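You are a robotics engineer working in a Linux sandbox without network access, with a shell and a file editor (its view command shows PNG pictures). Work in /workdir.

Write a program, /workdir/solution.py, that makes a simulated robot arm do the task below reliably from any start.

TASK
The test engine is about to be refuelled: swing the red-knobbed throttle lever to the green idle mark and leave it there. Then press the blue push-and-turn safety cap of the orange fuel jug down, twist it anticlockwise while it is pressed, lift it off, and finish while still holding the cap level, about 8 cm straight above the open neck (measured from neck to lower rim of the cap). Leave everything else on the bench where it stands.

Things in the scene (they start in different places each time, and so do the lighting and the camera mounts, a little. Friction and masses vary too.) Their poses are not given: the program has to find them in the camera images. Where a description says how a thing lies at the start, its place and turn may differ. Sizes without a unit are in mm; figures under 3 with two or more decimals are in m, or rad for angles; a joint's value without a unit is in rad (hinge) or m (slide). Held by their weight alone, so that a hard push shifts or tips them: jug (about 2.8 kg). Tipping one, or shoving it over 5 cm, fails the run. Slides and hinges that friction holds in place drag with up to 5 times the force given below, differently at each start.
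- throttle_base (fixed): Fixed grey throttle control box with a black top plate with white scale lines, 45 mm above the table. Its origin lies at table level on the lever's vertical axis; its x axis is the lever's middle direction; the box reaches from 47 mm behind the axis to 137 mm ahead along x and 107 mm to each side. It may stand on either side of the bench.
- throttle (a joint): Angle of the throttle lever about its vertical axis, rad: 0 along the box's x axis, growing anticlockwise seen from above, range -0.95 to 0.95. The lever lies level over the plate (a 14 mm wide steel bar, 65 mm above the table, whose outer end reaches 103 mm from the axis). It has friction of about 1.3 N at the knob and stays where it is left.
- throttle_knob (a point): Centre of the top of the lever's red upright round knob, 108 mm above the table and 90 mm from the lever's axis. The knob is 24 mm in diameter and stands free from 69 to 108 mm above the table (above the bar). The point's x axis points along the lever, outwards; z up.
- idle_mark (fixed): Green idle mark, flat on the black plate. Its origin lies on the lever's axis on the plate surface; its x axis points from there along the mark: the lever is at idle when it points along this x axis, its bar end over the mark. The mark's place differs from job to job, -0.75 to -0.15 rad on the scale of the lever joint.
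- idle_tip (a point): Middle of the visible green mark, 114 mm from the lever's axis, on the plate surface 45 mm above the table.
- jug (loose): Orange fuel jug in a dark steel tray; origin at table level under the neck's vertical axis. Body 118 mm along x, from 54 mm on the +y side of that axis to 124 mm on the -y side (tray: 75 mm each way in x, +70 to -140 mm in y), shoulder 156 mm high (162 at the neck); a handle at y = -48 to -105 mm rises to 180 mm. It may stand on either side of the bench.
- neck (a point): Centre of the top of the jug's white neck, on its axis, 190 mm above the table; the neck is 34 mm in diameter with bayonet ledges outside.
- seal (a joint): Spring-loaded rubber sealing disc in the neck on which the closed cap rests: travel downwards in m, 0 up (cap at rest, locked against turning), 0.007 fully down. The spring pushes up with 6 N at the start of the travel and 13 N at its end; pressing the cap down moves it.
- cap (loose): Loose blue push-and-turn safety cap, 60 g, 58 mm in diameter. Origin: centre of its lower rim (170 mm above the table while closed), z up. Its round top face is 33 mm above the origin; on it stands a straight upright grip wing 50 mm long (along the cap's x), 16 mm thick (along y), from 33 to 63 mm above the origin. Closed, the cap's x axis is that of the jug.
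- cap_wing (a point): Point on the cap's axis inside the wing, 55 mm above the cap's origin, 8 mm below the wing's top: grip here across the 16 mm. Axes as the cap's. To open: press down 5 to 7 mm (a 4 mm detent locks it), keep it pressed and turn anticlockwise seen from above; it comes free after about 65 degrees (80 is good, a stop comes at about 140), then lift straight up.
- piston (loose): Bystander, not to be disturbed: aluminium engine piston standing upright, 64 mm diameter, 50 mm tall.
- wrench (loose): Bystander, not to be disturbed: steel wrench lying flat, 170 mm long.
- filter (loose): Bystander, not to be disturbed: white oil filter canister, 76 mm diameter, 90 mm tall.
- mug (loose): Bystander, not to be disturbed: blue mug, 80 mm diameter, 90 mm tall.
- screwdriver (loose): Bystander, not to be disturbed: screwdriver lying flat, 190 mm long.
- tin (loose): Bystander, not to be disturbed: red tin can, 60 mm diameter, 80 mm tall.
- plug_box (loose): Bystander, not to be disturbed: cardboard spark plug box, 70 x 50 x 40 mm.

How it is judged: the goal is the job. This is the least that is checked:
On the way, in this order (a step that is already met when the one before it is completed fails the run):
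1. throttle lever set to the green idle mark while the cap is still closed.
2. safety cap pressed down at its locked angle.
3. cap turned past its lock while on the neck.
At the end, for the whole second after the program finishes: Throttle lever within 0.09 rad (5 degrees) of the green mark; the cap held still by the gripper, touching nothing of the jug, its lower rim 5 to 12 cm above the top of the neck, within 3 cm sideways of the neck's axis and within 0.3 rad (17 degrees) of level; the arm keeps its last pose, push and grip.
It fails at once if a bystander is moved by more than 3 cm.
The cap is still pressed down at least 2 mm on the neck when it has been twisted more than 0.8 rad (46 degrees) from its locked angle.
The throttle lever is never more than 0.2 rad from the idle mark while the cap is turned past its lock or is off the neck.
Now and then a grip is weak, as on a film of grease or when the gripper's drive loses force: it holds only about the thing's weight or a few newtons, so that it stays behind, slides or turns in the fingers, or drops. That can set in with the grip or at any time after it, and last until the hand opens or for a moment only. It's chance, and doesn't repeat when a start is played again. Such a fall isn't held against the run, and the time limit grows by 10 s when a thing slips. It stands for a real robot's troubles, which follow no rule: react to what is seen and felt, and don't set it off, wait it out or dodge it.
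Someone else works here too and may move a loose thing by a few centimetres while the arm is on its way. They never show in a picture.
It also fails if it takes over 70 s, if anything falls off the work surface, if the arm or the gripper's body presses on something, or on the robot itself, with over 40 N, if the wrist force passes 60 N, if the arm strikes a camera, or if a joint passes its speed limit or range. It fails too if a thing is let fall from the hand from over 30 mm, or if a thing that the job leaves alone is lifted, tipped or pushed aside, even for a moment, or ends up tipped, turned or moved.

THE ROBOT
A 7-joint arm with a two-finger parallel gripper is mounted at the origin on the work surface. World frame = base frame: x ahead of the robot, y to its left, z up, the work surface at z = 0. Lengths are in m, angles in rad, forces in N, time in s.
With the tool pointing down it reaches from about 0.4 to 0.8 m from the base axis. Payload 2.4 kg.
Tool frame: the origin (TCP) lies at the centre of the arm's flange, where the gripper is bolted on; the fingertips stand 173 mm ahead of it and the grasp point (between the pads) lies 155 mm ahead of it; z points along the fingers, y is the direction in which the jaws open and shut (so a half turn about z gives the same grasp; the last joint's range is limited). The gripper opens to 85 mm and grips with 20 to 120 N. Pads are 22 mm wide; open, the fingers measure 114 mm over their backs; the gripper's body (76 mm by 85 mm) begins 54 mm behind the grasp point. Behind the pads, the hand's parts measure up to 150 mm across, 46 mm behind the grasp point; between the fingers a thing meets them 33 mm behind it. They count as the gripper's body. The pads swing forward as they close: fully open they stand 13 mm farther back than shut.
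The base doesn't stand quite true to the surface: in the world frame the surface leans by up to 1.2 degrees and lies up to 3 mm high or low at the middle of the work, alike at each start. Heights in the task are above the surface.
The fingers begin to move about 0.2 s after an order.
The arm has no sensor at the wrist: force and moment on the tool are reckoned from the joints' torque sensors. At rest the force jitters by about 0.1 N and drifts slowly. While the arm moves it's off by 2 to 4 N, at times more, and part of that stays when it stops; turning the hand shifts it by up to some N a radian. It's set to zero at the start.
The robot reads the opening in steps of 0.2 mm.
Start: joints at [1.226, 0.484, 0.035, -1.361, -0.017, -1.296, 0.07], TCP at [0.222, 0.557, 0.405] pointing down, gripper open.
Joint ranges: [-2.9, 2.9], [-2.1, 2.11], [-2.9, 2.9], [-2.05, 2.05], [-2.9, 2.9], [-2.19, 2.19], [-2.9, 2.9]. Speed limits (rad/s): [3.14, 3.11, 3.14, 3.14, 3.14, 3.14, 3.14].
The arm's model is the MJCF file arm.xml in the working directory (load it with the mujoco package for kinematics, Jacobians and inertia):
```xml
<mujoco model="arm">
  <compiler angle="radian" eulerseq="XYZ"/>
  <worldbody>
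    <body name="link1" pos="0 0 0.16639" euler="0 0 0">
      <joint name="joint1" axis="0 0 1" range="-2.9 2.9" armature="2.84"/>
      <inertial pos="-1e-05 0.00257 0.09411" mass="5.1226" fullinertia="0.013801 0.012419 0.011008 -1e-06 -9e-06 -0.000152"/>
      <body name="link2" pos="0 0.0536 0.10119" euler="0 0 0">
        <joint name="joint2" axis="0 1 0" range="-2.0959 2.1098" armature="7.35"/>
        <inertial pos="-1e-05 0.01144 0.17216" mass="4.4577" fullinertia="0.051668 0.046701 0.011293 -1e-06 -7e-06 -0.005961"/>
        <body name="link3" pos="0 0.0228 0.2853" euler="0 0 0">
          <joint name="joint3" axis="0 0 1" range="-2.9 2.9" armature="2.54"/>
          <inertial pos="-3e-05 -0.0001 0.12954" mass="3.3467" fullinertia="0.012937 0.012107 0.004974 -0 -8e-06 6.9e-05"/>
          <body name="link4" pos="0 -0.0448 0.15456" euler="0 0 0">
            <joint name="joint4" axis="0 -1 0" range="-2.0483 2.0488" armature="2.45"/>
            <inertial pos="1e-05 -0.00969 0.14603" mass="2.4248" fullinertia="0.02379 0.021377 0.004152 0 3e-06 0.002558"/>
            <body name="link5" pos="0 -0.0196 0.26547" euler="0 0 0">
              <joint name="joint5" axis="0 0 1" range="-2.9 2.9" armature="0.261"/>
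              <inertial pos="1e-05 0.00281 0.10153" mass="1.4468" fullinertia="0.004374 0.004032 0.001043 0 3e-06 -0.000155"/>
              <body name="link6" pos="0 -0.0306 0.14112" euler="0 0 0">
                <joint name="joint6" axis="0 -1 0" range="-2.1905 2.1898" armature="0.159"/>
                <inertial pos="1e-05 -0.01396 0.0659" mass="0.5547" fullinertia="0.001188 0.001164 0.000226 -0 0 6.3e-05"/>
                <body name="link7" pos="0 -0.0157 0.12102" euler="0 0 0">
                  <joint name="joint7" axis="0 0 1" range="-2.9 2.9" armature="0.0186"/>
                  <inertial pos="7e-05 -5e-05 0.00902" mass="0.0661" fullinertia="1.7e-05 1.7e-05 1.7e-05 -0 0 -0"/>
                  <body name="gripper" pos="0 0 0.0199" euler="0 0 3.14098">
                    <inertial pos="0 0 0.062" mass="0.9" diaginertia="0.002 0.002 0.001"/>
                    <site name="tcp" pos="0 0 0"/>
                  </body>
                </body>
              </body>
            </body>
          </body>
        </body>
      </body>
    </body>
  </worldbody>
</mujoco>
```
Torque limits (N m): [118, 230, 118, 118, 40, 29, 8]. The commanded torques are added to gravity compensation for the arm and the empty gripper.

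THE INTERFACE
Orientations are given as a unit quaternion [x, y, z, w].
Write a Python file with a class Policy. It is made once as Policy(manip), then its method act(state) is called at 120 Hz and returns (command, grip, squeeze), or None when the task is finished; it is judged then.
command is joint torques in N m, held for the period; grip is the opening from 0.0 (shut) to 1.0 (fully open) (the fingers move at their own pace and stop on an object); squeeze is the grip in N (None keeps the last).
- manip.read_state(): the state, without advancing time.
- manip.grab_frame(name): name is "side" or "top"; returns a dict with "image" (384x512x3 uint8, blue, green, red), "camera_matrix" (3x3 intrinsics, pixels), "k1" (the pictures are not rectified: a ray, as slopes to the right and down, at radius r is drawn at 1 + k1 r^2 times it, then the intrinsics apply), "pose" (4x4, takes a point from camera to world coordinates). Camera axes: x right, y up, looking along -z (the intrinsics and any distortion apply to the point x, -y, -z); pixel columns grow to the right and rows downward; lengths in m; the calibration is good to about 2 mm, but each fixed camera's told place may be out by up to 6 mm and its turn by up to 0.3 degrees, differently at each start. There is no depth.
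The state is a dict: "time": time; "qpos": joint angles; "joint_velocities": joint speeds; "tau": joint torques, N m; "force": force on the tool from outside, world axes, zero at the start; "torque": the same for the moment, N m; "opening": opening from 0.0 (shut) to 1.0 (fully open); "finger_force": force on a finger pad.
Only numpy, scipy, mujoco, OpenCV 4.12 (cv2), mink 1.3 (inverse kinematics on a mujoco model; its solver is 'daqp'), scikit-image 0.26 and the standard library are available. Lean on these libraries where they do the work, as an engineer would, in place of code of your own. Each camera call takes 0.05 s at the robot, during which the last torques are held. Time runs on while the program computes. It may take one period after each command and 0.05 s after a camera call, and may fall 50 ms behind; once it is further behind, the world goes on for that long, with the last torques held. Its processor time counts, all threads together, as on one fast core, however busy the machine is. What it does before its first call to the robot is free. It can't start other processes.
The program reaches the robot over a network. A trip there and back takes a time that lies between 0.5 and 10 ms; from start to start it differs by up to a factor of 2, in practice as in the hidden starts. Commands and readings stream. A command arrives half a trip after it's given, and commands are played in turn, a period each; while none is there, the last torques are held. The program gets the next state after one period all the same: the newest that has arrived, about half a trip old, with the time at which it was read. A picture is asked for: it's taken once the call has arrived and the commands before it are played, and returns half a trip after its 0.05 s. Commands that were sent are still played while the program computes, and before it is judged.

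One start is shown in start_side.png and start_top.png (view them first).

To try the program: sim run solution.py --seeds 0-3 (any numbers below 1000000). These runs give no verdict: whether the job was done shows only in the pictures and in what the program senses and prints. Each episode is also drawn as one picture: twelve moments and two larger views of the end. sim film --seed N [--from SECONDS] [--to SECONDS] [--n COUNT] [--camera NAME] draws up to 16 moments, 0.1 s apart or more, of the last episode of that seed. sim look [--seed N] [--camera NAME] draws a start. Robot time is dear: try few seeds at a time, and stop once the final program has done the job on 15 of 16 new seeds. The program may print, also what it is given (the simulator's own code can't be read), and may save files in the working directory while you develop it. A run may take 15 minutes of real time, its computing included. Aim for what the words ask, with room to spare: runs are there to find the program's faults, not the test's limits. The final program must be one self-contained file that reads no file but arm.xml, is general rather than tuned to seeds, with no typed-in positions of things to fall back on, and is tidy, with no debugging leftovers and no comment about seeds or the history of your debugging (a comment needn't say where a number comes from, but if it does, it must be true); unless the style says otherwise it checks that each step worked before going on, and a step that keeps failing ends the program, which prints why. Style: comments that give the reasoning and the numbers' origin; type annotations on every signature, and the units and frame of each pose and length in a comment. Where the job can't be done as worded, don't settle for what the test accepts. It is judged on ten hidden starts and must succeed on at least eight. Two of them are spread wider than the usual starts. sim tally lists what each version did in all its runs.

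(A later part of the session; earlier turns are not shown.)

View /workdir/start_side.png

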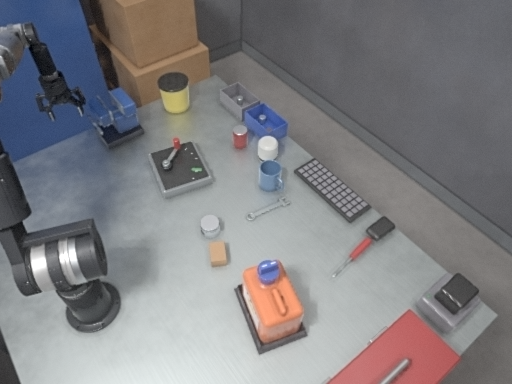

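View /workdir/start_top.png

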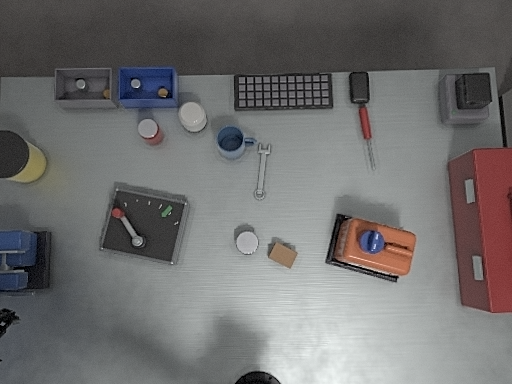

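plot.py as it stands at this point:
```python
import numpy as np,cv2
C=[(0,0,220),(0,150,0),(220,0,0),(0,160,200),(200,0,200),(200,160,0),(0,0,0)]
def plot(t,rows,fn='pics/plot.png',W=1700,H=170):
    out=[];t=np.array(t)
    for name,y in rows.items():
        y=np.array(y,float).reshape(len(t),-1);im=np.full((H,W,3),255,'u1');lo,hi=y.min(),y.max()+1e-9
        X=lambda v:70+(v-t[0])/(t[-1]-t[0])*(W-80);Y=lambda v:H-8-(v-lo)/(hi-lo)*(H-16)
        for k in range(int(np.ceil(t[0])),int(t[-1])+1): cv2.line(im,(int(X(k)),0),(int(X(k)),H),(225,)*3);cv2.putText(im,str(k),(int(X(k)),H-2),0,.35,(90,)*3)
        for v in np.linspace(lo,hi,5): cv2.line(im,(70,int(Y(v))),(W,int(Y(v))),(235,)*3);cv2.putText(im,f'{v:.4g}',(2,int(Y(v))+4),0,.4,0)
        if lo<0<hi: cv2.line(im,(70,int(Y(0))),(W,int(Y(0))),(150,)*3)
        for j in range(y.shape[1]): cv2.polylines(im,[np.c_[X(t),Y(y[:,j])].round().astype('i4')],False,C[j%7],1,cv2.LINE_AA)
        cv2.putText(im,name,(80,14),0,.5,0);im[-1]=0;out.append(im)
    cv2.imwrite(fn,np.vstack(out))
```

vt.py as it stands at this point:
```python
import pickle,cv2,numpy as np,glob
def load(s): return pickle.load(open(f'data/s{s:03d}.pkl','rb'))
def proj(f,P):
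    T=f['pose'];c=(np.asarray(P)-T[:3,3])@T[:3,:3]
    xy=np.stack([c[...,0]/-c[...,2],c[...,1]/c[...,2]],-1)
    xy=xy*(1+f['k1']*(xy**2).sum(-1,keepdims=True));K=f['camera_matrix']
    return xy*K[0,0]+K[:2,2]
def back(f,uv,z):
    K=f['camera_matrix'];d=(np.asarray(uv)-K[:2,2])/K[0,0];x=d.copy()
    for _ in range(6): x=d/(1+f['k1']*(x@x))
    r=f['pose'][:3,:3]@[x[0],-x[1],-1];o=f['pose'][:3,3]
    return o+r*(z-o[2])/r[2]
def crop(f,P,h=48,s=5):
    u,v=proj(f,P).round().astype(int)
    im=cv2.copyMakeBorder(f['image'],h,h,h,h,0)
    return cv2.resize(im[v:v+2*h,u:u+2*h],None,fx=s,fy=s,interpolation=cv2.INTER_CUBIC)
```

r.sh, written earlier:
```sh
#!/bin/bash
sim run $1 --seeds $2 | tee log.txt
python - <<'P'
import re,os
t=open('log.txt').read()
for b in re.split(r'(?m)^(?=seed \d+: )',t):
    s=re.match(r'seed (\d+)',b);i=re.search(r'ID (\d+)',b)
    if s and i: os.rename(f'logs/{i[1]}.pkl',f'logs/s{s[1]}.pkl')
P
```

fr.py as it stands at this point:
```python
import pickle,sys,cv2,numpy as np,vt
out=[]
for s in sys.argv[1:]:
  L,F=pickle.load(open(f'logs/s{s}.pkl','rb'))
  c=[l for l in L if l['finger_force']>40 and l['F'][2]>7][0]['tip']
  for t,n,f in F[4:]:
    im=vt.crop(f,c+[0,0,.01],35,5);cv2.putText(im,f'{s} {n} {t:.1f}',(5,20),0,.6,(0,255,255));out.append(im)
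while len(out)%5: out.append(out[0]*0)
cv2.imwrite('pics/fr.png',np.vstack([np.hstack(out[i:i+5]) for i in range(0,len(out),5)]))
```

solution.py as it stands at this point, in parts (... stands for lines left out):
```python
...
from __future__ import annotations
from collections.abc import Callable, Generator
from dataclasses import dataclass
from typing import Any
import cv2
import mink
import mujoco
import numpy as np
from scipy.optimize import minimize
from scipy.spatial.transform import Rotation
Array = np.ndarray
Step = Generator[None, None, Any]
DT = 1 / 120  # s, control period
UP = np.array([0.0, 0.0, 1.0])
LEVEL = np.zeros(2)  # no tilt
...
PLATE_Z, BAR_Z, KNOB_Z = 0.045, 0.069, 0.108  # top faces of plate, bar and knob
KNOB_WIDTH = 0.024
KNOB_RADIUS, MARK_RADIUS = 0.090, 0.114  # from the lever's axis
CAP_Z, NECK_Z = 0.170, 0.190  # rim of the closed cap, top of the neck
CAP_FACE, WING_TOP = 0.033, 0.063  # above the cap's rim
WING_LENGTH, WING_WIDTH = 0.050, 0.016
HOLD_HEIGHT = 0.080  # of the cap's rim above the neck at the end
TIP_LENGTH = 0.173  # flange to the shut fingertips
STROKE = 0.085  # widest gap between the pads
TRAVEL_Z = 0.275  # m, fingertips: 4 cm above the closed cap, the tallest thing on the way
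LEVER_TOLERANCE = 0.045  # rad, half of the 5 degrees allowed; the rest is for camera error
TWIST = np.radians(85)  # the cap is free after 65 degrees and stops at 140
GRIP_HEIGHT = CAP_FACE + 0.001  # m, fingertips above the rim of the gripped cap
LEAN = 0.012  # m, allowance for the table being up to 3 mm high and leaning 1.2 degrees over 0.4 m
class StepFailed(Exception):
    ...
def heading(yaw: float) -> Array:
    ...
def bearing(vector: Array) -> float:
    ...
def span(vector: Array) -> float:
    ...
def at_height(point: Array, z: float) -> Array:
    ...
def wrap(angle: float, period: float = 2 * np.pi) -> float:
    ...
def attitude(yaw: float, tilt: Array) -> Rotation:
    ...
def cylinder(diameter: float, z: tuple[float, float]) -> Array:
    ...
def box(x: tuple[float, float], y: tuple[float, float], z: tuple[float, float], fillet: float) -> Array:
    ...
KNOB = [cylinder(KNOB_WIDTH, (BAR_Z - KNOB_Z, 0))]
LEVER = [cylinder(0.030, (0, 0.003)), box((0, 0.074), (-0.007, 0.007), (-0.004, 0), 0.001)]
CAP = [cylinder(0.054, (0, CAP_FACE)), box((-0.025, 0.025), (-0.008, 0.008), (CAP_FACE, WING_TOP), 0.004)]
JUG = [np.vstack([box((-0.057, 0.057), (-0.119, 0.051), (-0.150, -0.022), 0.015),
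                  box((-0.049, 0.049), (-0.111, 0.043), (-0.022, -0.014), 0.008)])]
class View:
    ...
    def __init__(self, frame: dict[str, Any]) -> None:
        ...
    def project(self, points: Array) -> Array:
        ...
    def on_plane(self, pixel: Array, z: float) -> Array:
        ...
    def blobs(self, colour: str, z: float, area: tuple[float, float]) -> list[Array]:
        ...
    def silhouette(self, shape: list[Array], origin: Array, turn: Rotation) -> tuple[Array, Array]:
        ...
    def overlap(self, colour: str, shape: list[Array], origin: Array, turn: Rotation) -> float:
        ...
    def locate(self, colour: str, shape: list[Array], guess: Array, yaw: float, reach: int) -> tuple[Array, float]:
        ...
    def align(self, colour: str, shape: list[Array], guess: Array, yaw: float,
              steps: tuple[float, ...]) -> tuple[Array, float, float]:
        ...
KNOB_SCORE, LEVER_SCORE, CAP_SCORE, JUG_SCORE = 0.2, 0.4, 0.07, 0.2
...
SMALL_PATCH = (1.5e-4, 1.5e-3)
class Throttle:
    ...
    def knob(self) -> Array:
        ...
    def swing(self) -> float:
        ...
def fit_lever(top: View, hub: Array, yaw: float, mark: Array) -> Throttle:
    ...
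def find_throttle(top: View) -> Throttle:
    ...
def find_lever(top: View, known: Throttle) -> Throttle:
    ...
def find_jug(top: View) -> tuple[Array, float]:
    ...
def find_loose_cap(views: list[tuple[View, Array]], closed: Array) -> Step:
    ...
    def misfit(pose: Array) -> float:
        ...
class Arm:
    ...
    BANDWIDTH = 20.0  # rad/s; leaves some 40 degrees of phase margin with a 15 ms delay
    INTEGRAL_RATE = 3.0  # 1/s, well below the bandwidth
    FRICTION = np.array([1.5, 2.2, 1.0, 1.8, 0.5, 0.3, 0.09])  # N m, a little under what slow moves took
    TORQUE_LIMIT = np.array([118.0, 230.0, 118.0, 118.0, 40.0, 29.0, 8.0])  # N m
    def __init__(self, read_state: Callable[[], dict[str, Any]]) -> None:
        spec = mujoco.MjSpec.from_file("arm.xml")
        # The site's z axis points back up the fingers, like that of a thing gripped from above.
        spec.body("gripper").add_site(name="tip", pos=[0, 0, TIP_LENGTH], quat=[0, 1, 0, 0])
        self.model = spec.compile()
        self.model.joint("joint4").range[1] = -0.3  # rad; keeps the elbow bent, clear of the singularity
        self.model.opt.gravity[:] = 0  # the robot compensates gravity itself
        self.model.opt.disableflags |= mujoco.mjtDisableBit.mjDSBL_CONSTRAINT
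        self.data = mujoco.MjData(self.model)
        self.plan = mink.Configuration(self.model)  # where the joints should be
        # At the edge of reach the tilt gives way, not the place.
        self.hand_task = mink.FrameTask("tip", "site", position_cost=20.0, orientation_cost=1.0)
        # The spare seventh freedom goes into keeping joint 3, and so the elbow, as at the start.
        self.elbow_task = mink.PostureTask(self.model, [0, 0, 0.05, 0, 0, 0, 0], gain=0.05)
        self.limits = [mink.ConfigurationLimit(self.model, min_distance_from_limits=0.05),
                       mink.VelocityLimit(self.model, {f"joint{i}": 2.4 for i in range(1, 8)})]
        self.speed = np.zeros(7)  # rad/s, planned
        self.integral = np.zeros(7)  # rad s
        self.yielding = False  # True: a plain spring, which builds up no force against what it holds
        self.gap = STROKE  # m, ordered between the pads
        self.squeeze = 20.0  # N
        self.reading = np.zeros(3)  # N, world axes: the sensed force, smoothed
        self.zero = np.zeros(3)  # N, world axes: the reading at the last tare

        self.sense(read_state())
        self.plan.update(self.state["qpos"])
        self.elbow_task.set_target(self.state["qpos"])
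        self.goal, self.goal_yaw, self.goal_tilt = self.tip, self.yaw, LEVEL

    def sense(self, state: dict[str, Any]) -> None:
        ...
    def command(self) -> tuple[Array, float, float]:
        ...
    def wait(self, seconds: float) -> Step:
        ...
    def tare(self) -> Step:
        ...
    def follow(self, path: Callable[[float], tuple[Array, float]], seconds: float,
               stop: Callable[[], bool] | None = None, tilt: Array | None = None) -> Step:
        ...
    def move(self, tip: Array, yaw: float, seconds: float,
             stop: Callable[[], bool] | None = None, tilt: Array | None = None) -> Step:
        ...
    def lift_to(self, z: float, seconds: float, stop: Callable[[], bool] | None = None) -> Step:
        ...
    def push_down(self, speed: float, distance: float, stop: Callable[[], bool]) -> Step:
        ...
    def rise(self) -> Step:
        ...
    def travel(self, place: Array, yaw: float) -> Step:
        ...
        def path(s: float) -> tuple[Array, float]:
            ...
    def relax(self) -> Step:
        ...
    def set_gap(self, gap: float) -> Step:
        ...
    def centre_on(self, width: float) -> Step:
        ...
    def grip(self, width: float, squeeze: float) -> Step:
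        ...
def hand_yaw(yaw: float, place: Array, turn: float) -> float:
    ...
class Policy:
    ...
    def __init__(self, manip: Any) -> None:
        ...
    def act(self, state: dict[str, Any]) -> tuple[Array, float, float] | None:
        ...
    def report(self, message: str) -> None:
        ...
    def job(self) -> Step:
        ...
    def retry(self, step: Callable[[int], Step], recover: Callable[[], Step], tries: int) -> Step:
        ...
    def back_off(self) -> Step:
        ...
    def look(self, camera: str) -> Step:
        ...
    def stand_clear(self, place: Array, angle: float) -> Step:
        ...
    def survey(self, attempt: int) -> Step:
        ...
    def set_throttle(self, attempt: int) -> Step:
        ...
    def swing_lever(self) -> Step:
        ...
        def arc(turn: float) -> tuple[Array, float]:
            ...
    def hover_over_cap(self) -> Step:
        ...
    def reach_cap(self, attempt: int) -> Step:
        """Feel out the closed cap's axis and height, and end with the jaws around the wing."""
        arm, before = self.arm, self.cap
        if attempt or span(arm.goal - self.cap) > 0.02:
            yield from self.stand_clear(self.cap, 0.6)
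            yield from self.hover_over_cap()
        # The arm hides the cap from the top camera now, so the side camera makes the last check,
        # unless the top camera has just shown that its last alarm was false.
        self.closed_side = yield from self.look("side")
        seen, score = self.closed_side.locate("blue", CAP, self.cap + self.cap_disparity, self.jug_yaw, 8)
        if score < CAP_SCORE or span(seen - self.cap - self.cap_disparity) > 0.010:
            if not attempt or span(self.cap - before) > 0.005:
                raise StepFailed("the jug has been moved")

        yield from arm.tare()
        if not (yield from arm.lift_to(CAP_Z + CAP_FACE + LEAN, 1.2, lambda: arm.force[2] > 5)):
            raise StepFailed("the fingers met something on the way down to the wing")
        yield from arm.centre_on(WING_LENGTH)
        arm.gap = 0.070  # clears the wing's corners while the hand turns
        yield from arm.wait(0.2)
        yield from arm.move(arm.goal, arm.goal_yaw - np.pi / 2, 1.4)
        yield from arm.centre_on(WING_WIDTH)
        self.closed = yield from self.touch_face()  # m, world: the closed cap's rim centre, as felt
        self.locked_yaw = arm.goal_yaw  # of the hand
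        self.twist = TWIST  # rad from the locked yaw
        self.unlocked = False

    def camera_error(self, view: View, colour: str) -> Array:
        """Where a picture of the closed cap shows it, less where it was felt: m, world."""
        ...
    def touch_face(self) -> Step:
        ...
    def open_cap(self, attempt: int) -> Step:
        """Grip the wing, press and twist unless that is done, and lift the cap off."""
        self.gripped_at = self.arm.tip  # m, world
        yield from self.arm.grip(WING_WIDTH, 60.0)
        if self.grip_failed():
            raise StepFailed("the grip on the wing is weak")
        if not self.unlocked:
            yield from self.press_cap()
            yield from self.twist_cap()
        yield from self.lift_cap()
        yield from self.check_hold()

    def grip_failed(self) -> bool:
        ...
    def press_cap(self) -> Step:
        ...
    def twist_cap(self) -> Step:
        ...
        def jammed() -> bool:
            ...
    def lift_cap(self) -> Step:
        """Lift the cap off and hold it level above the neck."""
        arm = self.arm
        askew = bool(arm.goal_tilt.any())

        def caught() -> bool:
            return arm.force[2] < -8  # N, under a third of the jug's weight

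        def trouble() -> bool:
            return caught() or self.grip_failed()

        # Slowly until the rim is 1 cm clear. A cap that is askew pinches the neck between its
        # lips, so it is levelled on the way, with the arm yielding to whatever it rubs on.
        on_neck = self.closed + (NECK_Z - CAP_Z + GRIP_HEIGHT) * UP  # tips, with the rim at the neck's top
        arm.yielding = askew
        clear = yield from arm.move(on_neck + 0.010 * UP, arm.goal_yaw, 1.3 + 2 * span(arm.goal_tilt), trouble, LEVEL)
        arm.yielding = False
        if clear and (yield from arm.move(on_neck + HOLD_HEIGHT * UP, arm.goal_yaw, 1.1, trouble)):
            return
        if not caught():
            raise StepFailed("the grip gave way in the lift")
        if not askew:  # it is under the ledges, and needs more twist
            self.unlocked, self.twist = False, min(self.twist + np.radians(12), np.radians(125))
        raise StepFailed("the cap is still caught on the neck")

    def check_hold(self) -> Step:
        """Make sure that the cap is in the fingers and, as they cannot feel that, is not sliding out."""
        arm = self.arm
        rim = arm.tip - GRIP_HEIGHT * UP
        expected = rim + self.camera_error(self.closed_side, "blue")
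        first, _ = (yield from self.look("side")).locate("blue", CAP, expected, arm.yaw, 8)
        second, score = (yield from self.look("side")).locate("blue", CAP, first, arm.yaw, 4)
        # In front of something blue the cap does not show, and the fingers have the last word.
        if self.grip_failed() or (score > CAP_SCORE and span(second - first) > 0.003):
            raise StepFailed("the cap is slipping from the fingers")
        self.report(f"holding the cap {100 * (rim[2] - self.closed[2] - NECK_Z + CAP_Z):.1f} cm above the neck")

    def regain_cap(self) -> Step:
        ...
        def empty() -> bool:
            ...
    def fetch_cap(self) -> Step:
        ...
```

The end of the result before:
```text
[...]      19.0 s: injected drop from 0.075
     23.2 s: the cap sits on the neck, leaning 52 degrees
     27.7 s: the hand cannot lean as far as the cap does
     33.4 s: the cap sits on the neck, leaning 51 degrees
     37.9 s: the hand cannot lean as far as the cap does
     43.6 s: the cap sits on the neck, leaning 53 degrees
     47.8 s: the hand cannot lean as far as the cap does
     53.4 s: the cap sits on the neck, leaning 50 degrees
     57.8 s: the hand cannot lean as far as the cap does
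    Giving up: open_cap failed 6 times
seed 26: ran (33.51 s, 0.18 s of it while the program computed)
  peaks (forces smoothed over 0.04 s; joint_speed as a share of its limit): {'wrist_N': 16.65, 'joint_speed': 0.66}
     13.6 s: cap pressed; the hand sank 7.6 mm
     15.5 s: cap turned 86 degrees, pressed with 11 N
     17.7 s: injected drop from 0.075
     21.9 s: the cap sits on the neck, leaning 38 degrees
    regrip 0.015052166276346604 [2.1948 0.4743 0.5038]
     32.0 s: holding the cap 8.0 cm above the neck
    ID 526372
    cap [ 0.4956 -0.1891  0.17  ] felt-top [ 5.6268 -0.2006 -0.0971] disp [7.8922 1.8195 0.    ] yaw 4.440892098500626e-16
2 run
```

```bash
cd /workdir; ls -t logs | head -5; python - <<'E'
import pickle,glob,os,numpy as np
from plot import plot
f=[f for f in glob.glob('logs/*') if not os.path.basename(f).startswith('s')]
L=[l for l in pickle.load(open('logs/s22.pkl','rb'))[0] if l['time']>21];G=lambda k:np.array([l[k] for l in L])
plot(G('time'),{'q':G('qpos'),'v':G('joint_velocities'),'err':1e3*(G('goal')-G('tip')),'F':G('F')},H=250)
print(G('qpos').min(0),G('qpos').max(0))
E
```

View /workdir/pics/plot.png

```text
s26.pkl
s21.pkl
s22.pkl
s23.pkl
s20.pkl
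[-0.06599862  0.31366917  0.03527074 -1.49682229 -0.86534267 -2.14736197
 -1.10992378] [ 0.57892063  1.12168455  0.86606498 -0.29455274 -0.00965774 -1.32882731
 -0.09912618]
```

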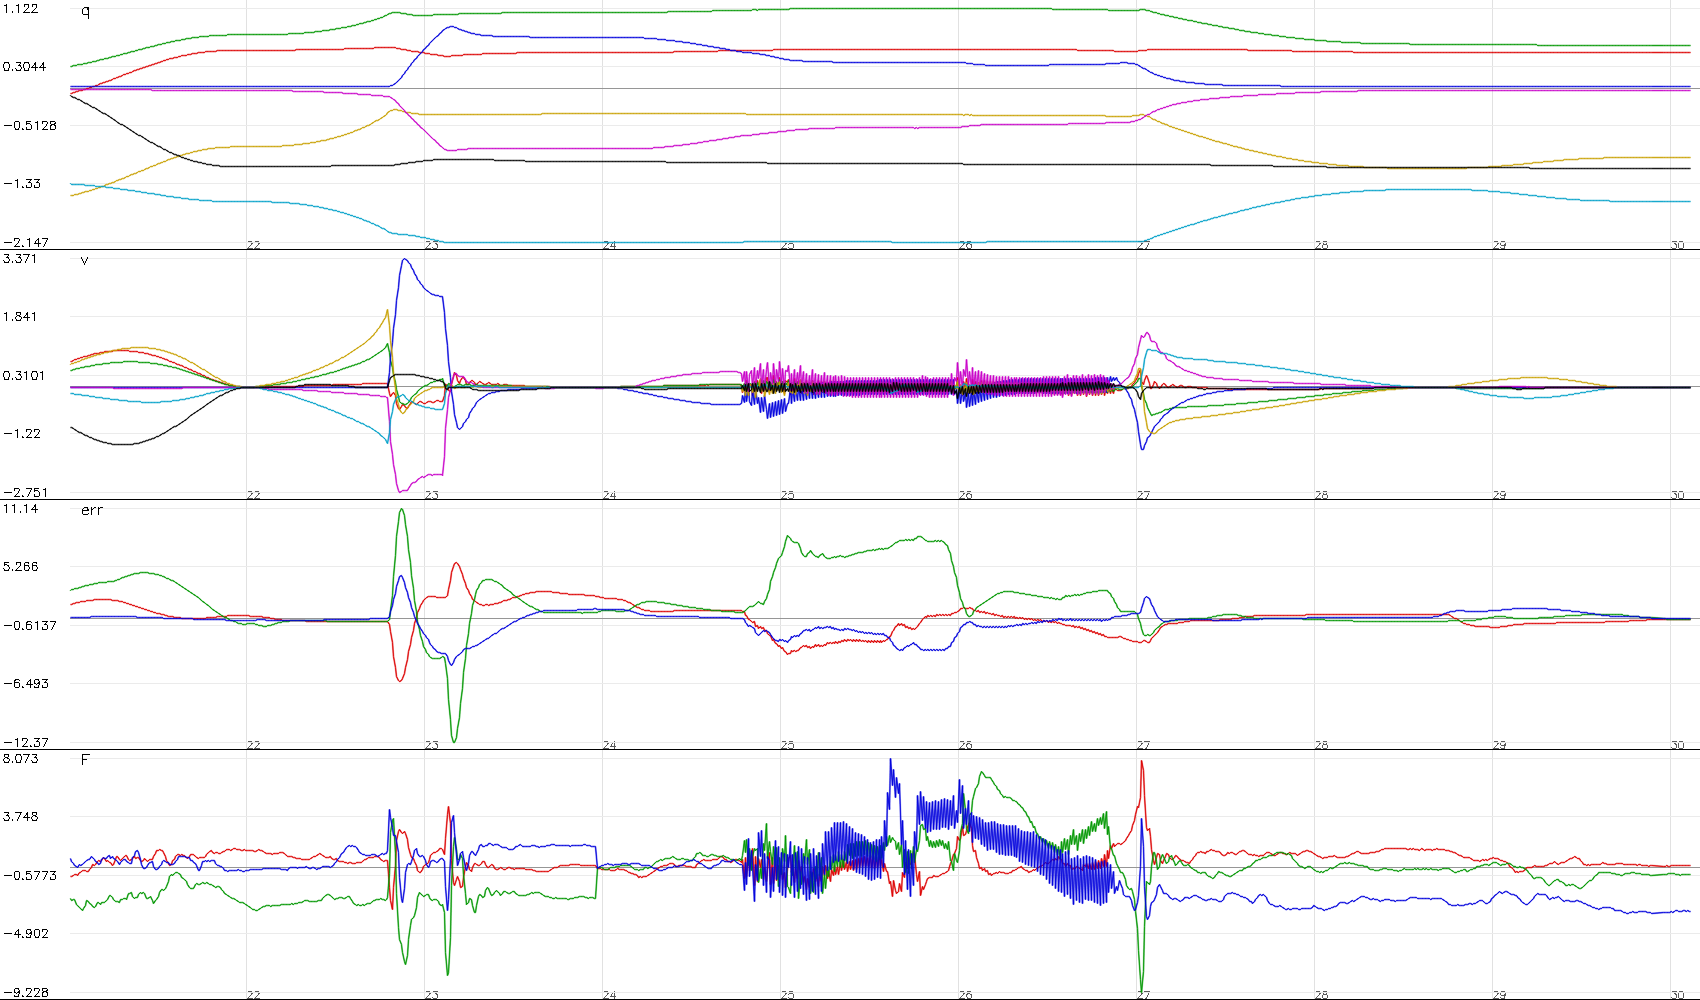

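```bash
cd /workdir; grep -n "elbow_task\|hand_task\|solve_ik\|joint4" solution.py; cat > edge.py <<'E'
import sys,numpy as np,mujoco,solution as S
from solution import *
def run(script,pc,ec,lm,gain):
    m=mujoco.MjModel.from_xml_path('arm.xml');m.opt.gravity[:]=0;m.opt.timestep=DT/4;m.dof_frictionloss[:]=[2,3,1.3,2.5,.7,.45,.13];d=mujoco.MjData(m)
    d.qpos[:]=[1.226,.484,.035,-1.361,-.017,-1.296,.07]
    st=lambda:dict(time=d.time,qpos=d.qpos.copy(),joint_velocities=d.qvel.copy(),force=np.zeros(3),opening=1.,finger_force=0.)
    a=Arm(st)
    if pc:
        a.hand_task=mink.FrameTask('tip','site',pc,1.,lm_damping=lm);a.elbow_task=mink.PostureTask(a.model,[0,0,ec,0,0,0,0],gain=gain);a.elbow_task.set_target(d.qpos.copy())
    last=np.zeros(7);V=[];Q=[]
    for _ in script(a):
        c=a.command()[0];d.qfrc_applied[:]=last;last=c
        for k in range(4): mujoco.mj_step(m,d)
        a.sense(st());V.append(d.qvel.copy());Q.append(abs(d.qpos)-m.jnt_range[:,1])
    V=np.array(V);return 'v%.2f rest%.3f e%4.1f tilt%4.1f m%.2f'%(abs(V).max(),abs(V[-30:]).max(),1e3*np.linalg.norm(a.goal-a.tip),np.degrees(np.arccos(min(1,a.axis@attitude(0,a.goal_tilt).apply(UP)))),-np.max(Q))
def go(x,y,z,tilt=None):
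    def f(a):
        p=np.array([x,y,z]);yield from a.travel(p,bearing(p)+.8);yield from a.move(p,a.goal_yaw,1.6 if tilt is not None else 1.,tilt=None if tilt is None else np.array(tilt));yield from a.wait(1)
    return f
T=[go(.72,.33,.086),go(.75,-.33,.086),go(.69,-.35,.31),go(.41,.08,.086),go(.37,.1,.2),go(.63,.33,.25,[-.5,.4]),go(.45,-.25,.23,[.6,-.5])]
for cfg in ([(0,0,0,0)] if len(sys.argv)>1 else [(0,0,0,0),(20,2,0,.05),(20,2,1,.05),(20,2,10,.05),(10,2,3,.05)]):
    print(cfg,*[run(t,*cfg) for t in T],sep='\n   ')
E
python edge.py; python - <<'E'
import vt
from solution import *
R=[]
for s in range(20):
    v=View(vt.load(s)['top'][0]);t=find_throttle(v);c,_=find_jug(v)
    R.append([span(t.knob()),span(t.hub+.09*heading(t.lever+t.swing())),span(c)])
print(np.min(R,0),np.max(R,0))
E
```

```text
331:        self.model.joint("joint4").range[1] = -0.3  # rad; keeps the elbow bent, clear of the singularity
337:        self.hand_task = mink.FrameTask("tip", "site", position_cost=20.0, orientation_cost=1.0)
339:        self.elbow_task = mink.PostureTask(self.model, [0, 0, 0.05, 0, 0, 0, 0], gain=0.05)
352:        self.elbow_task.set_target(self.state["qpos"])
373:        self.hand_task.set_target(mink.SE3.from_rotation_and_translation(rotation, self.goal))
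375:        speed = mink.solve_ik(self.plan, [self.hand_task, self.elbow_task], DT, "daqp", 1e-6, limits=self.limits)
(0, 0, 0, 0)
   v4.72 rest0.003 e 0.3 tilt 0.1 m0.27
   v3.36 rest0.006 e 0.3 tilt 0.0 m0.21
   v1.44 rest0.002 e 0.2 tilt 0.1 m0.25
   v2.00 rest0.002 e 0.4 tilt 0.0 m0.05
   v1.19 rest0.004 e 0.3 tilt 0.0 m0.05
   v3.40 rest0.003 e 1.8 tilt16.3 m0.04
   v1.44 rest0.001 e 0.1 tilt 0.0 m0.40
(20, 2, 0, 0.05)
   v2.17 rest0.004 e 0.3 tilt 0.1 m0.39
   v2.04 rest0.002 e 0.3 tilt 0.0 m0.39
   v1.44 rest0.002 e 0.4 tilt 3.2 m0.40
   v1.23 rest0.003 e 0.7 tilt 3.4 m0.05
   v1.19 rest0.002 e 0.3 tilt 1.1 m0.05
   v2.30 rest0.004 e 3.0 tilt18.2 m0.17
   v1.44 rest0.001 e 0.1 tilt 0.0 m0.40
(20, 2, 1, 0.05)
   v2.15 rest0.004 e 0.3 tilt 0.1 m0.39
   v2.00 rest0.002 e 0.2 tilt 0.0 m0.39
   v1.44 rest0.002 e 0.4 tilt 3.2 m0.40
   v1.23 rest0.003 e 0.7 tilt 3.4 m0.05
   v1.19 rest0.002 e 0.3 tilt 1.1 m0.05
   v2.30 rest0.003 e 3.0 tilt18.2 m0.17
   v1.44 rest0.001 e 0.2 tilt 0.0 m0.40
(20, 2, 10, 0.05)
   v2.08 rest0.003 e 0.3 tilt 0.0 m0.39
   v1.68 rest0.002 e 0.2 tilt 0.0 m0.41
   v1.44 rest0.002 e 0.4 tilt 3.2 m0.40
   v1.22 rest0.003 e 0.7 tilt 3.4 m0.05
   v1.18 rest0.002 e 0.3 tilt 1.1 m0.05
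   v2.29 rest0.003 e 2.9 tilt18.3 m0.17
   v1.44 rest0.001 e 0.2 tilt 0.0 m0.40
(10, 2, 3, 0.05)
   v2.15 rest0.004 e 0.3 tilt 0.1 m0.39
   v2.02 rest0.002 e 0.3 tilt 0.0 m0.39
   v1.44 rest0.002 e 1.6 tilt 3.0 m0.40
   v1.23 rest0.003 e 2.0 tilt 3.2 m0.05
   v1.19 rest0.002 e 0.8 tilt 1.0 m0.05
   v2.30 rest0.003 e11.2 tilt16.5 m0.14
   v1.44 rest0.001 e 0.2 tilt 0.0 m0.40
[0.504493   0.46378134 0.4772456 ] [0.72764825 0.66004348 0.68276139]
```

```bash
cd /workdir; python - <<'E'
s=open('solution.py').read()
def rep(a,b,n=1):
    global s
    assert s.count(a)==n,(s.count(a),a)
    s=s.replace(a,b)
def between(a,b,new):
    global s
    i=s.index(a);j=s.index(b,i) if b else len(s)
    s=s[:i]+new+s[j:]
between('        # At the edge of reach the tilt','        self.limits =','''        # The spare seventh freedom goes into keeping joint 3, and so the elbow, as at the start.
        # At the edge of reach the cheapest thing gives way: the hand's tilt, not its place, and
        # not the elbow, which would have to swing fast to gain little.
        self.hand_task = mink.FrameTask("tip", "site", position_cost=20.0, orientation_cost=1.0, lm_damping=10.0)
        self.elbow_task = mink.PostureTask(self.model, [0, 0, 2.0, 0, 0, 0, 0], gain=0.05)
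''')
rep('''        self.unlocked = False

''','''        self.unlocked = False
        self.hold_tilt = LEVEL  # of the hand, for the gripped cap to be level

''')
rep('''arm.move(on_neck + 0.010 * UP, arm.goal_yaw, 1.3 + 2 * span(arm.goal_tilt), trouble, LEVEL)''','''arm.move(on_neck + 0.010 * UP, arm.goal_yaw,
                                    1.3 + 2 * span(arm.goal_tilt - self.hold_tilt), trouble, self.hold_tilt)''')
between('    def check_hold',None,'''    def check_hold(self, strict: bool) -> Step:
        """Make sure that the cap is in the fingers and, as they cannot feel that, is not sliding out.

        If `strict`, a cap that has slid but hangs still now fails too.
        """
        arm = self.arm
        rim = arm.tip - GRIP_HEIGHT * UP
        expected = rim + self.camera_error(self.closed_side, "blue")
        first, _ = (yield from self.look("side")).locate("blue", CAP, expected, arm.yaw, 8)
        yield from arm.wait(0.2)
        side = yield from self.look("side")
        second, score = side.locate("blue", CAP, first, arm.yaw, 4)
        # A cap that hangs lower seems nearer to the camera. Of a firmly held cap, two pictures agree
        # to 1.5 mm and one is right to about 6 mm. In front of something blue it does not show.
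        nearer = heading(bearing(side.origin - rim))
        slid = (second - first) @ nearer > 0.002 or (strict and (second - expected) @ nearer > 0.012)
        if self.grip_failed() or (score > CAP_SCORE and slid):
            raise StepFailed("the cap is slipping from the fingers")
        self.report(f"holding the cap {100 * (rim[2] - self.closed[2] - NECK_Z + CAP_Z):.1f} cm above the neck")

    def regain_cap(self) -> Step:
        """After a failed attempt, get the open jaws around the wing of the cap on the neck."""
        arm = self.arm

        def empty() -> bool:
            return not WING_WIDTH - 0.004 < arm.opening < WING_WIDTH + 0.010

        yield from arm.relax()
        seat = self.closed[2] + GRIP_HEIGHT  # m, height of the tips when the cap rests on the seal
        lifted = arm.tip[2] > max(seat, self.gripped_at[2]) + 0.003
        # Put a lifted cap back. It may hang up to 30 mm lower than it was gripped, and its skirt
        # meets the neck 20 mm above the seat, so the last 50 mm go slowly.
        if lifted and not empty() and arm.goal[2] > seat + 0.050:
            yield from arm.lift_to(seat + 0.050, 0.6, empty)
        if lifted and not empty():
            yield from arm.push_down(0.040, arm.goal[2] - seat, lambda: arm.force[2] > 5 or empty())
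        if empty() or (lifted and arm.goal_tilt.any()):
            return (yield from self.fetch_cap())
        yield from arm.set_gap(arm.opening + 0.010)  # narrow enough for the tips to keep the cap pressed
        if lifted:
            yield from self.touch_face()

    def fetch_cap(self) -> Step:
        """Find a cap that has stayed on the neck or fallen back onto it, and straddle its wing."""
        arm = self.arm
        yield from arm.set_gap(0.044)  # 14 mm of room on either side of the wing
        if arm.goal[2] < TRAVEL_Z:
            yield from arm.move(arm.goal + 0.040 * arm.axis, arm.goal_yaw, 0.6)
        # High enough for the fingers not to hide the cap from the side camera.
        yield from arm.move(at_height(self.closed, TRAVEL_Z + 0.07), arm.goal_yaw,
                            0.8 + 2 * span(arm.goal_tilt), tilt=LEVEL)
        side = yield from self.look("side")
        yield from self.stand_clear(self.closed, 0.5)
        top = yield from self.look("top")
        rim, yaw, tilt = yield from find_loose_cap([(side, self.camera_error(self.closed_side, "cap")),
                                                    (top, self.camera_error(self.closed_top, "cap"))], self.closed)
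        if span(tilt) < 0.15:  # rad; within the fit's error of level
            rim, tilt = at_height(self.closed, max(rim[2], self.closed[2])), LEVEL
        self.report(f"the cap sits on the neck, leaning {np.degrees(span(tilt)):.0f} degrees")
        yaw = hand_yaw(yaw, rim, 0.0)
        # The hand may now take the wing the other way round; a further twist counts from there.
        self.locked_yaw += np.pi * round((yaw - self.locked_yaw - np.pi / 3) / np.pi)

        axis = attitude(yaw, tilt).apply(UP)  # of the cap
        above = rim + (WING_TOP + 0.025) * axis
        yield from arm.travel(above, yaw)
        self.hold_tilt = LEVEL
        if tilt.any():
            # Lean with the cap as far as the arm can, up to 0.7 rad, which keeps the hand off the jug.
            yield from arm.move(above, yaw, 0.8 + 2 * span(tilt), tilt=tilt * min(1.0, 0.7 / span(tilt)))
            reached = Rotation.align_vectors(arm.axis, UP)[0].as_rotvec()[:2]
            yield from arm.move(above, yaw, 0.4, tilt=0.95 * reached)
            # The pads square the wing up, except about the jaws' own axis. What is left there stays
            # in the grip, and the hand leans against it at the end.
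            in_hand = attitude(yaw, arm.goal_tilt).inv().apply(axis)
            self.hold_tilt = -np.arctan2(in_hand[0], in_hand[2]) * heading(yaw + np.pi / 2)[:2]
        yield from arm.tare()
        # Stopping early on the cap's face is fine; the grip checks that it has the wing.
        yield from arm.move(rim + (GRIP_HEIGHT + 0.003) * axis, yaw, 1.5, lambda: arm.force @ axis > 3)
''')
rep('yield from self.check_hold()','yield from self.check_hold(strict=attempt < 3)  # later, a false alarm would cost too much time')
open('solution.py','w').write(s)
E
python edge.py x; cat solution.py tail.py inj3.py > dev.py; ./r.sh dev.py 24-27 | grep -v -e printed -e drawn -e felt; cat > fr2.py <<'E'
import pickle,sys,cv2,numpy as np,vt
out=[]
for s in sys.argv[1:]:
  L,F=pickle.load(open(f'logs/s{s}.pkl','rb'))
  out.append(vt.crop(F[-2][2],L[-1]['tip']-[0,0,.05],40,5));cv2.putText(out[-1],s,(5,20),0,.6,(0,255,255))
while len(out)%4: out.append(out[0]*0)
cv2.imwrite('pics/fr.png',np.vstack([np.hstack(out[i:i+4]) for i in range(0,len(out),4)]))
E
python fr2.py 24 25 26 27
```

View /workdir/pics/fr.png

```text
(0, 0, 0, 0)
   v2.08 rest0.003 e 0.3 tilt 0.0 m0.39
   v1.68 rest0.002 e 0.2 tilt 0.0 m0.41
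   v1.44 rest0.002 e 0.4 tilt 3.2 m0.40
   v1.22 rest0.003 e 0.7 tilt 3.4 m0.05
   v1.18 rest0.002 e 0.3 tilt 1.1 m0.05
   v2.29 rest0.003 e 2.9 tilt18.3 m0.17
   v1.44 rest0.001 e 0.2 tilt 0.0 m0.40
seed 24: ran (40.55 s, 0.37 s of it while the program computed)
  peaks (forces smoothed over 0.04 s; joint_speed as a share of its limit): {'wrist_N': 14.8, 'joint_speed': 0.65}
     11.8 s: cap pressed; the hand sank 7.5 mm
     13.7 s: cap turned 86 degrees, pressed with 11 N
     15.9 s: injected drop from 0.045
     19.9 s: the cap sits on the neck, leaning 11 degrees
     24.8 s: the fingers closed to -0 mm, not 16 mm
     29.4 s: the cap sits on the neck, leaning 24 degrees
    regrip 0.015052166276346604 [-0.5021  1.4682  1.4978]
     39.0 s: holding the cap 8.0 cm above the neck
    ID 88727
seed 25: ran (32.3 s, 0.22 s of it while the program computed)
  peaks (forces smoothed over 0.04 s; joint_speed as a share of its limit): {'wrist_N': 16.77, 'joint_speed': 0.66}
     13.8 s: cap pressed; the hand sank 7.7 mm
     15.7 s: cap turned 86 degrees, pressed with 12 N
     17.9 s: injected drop from 0.075
     22.0 s: the cap sits on the neck, leaning 17 degrees
    regrip 0.015052166276346604 [0.822  3.9734 6.1621]
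     30.8 s: holding the cap 8.0 cm above the neck
    ID 630473
seed 26: ran (34.19 s, 0.23 s of it while the program computed)
  peaks (forces smoothed over 0.04 s; joint_speed as a share of its limit): {'wrist_N': 16.95, 'joint_speed': 0.66}
     13.6 s: cap pressed; the hand sank 7.6 mm
     15.5 s: cap turned 86 degrees, pressed with 11 N
     17.7 s: injected drop from 0.075
     21.9 s: the cap sits on the neck, leaning 40 degrees
    regrip 0.01526416861826698 [0.9655 0.1209 0.4993]
     32.7 s: holding the cap 8.0 cm above the neck
    ID 526372
seed 27: ran (32.56 s, 0.22 s of it while the program computed)
  peaks (forces smoothed over 0.04 s; joint_speed as a share of its limit): {'wrist_N': 16.41, 'joint_speed': 0.66}
     14.0 s: cap pressed; the hand sank 7.3 mm
     15.8 s: cap turned 86 degrees, pressed with 12 N
     18.1 s: injected drop from 0.075
     21.4 s: the cap sits on the neck, leaning 41 degrees
    regrip 0.016536182669789228 [-1.012  -0.4026 10.1703]
     31.1 s: holding the cap 8.0 cm above the neck
    ID 969001
4 run
```

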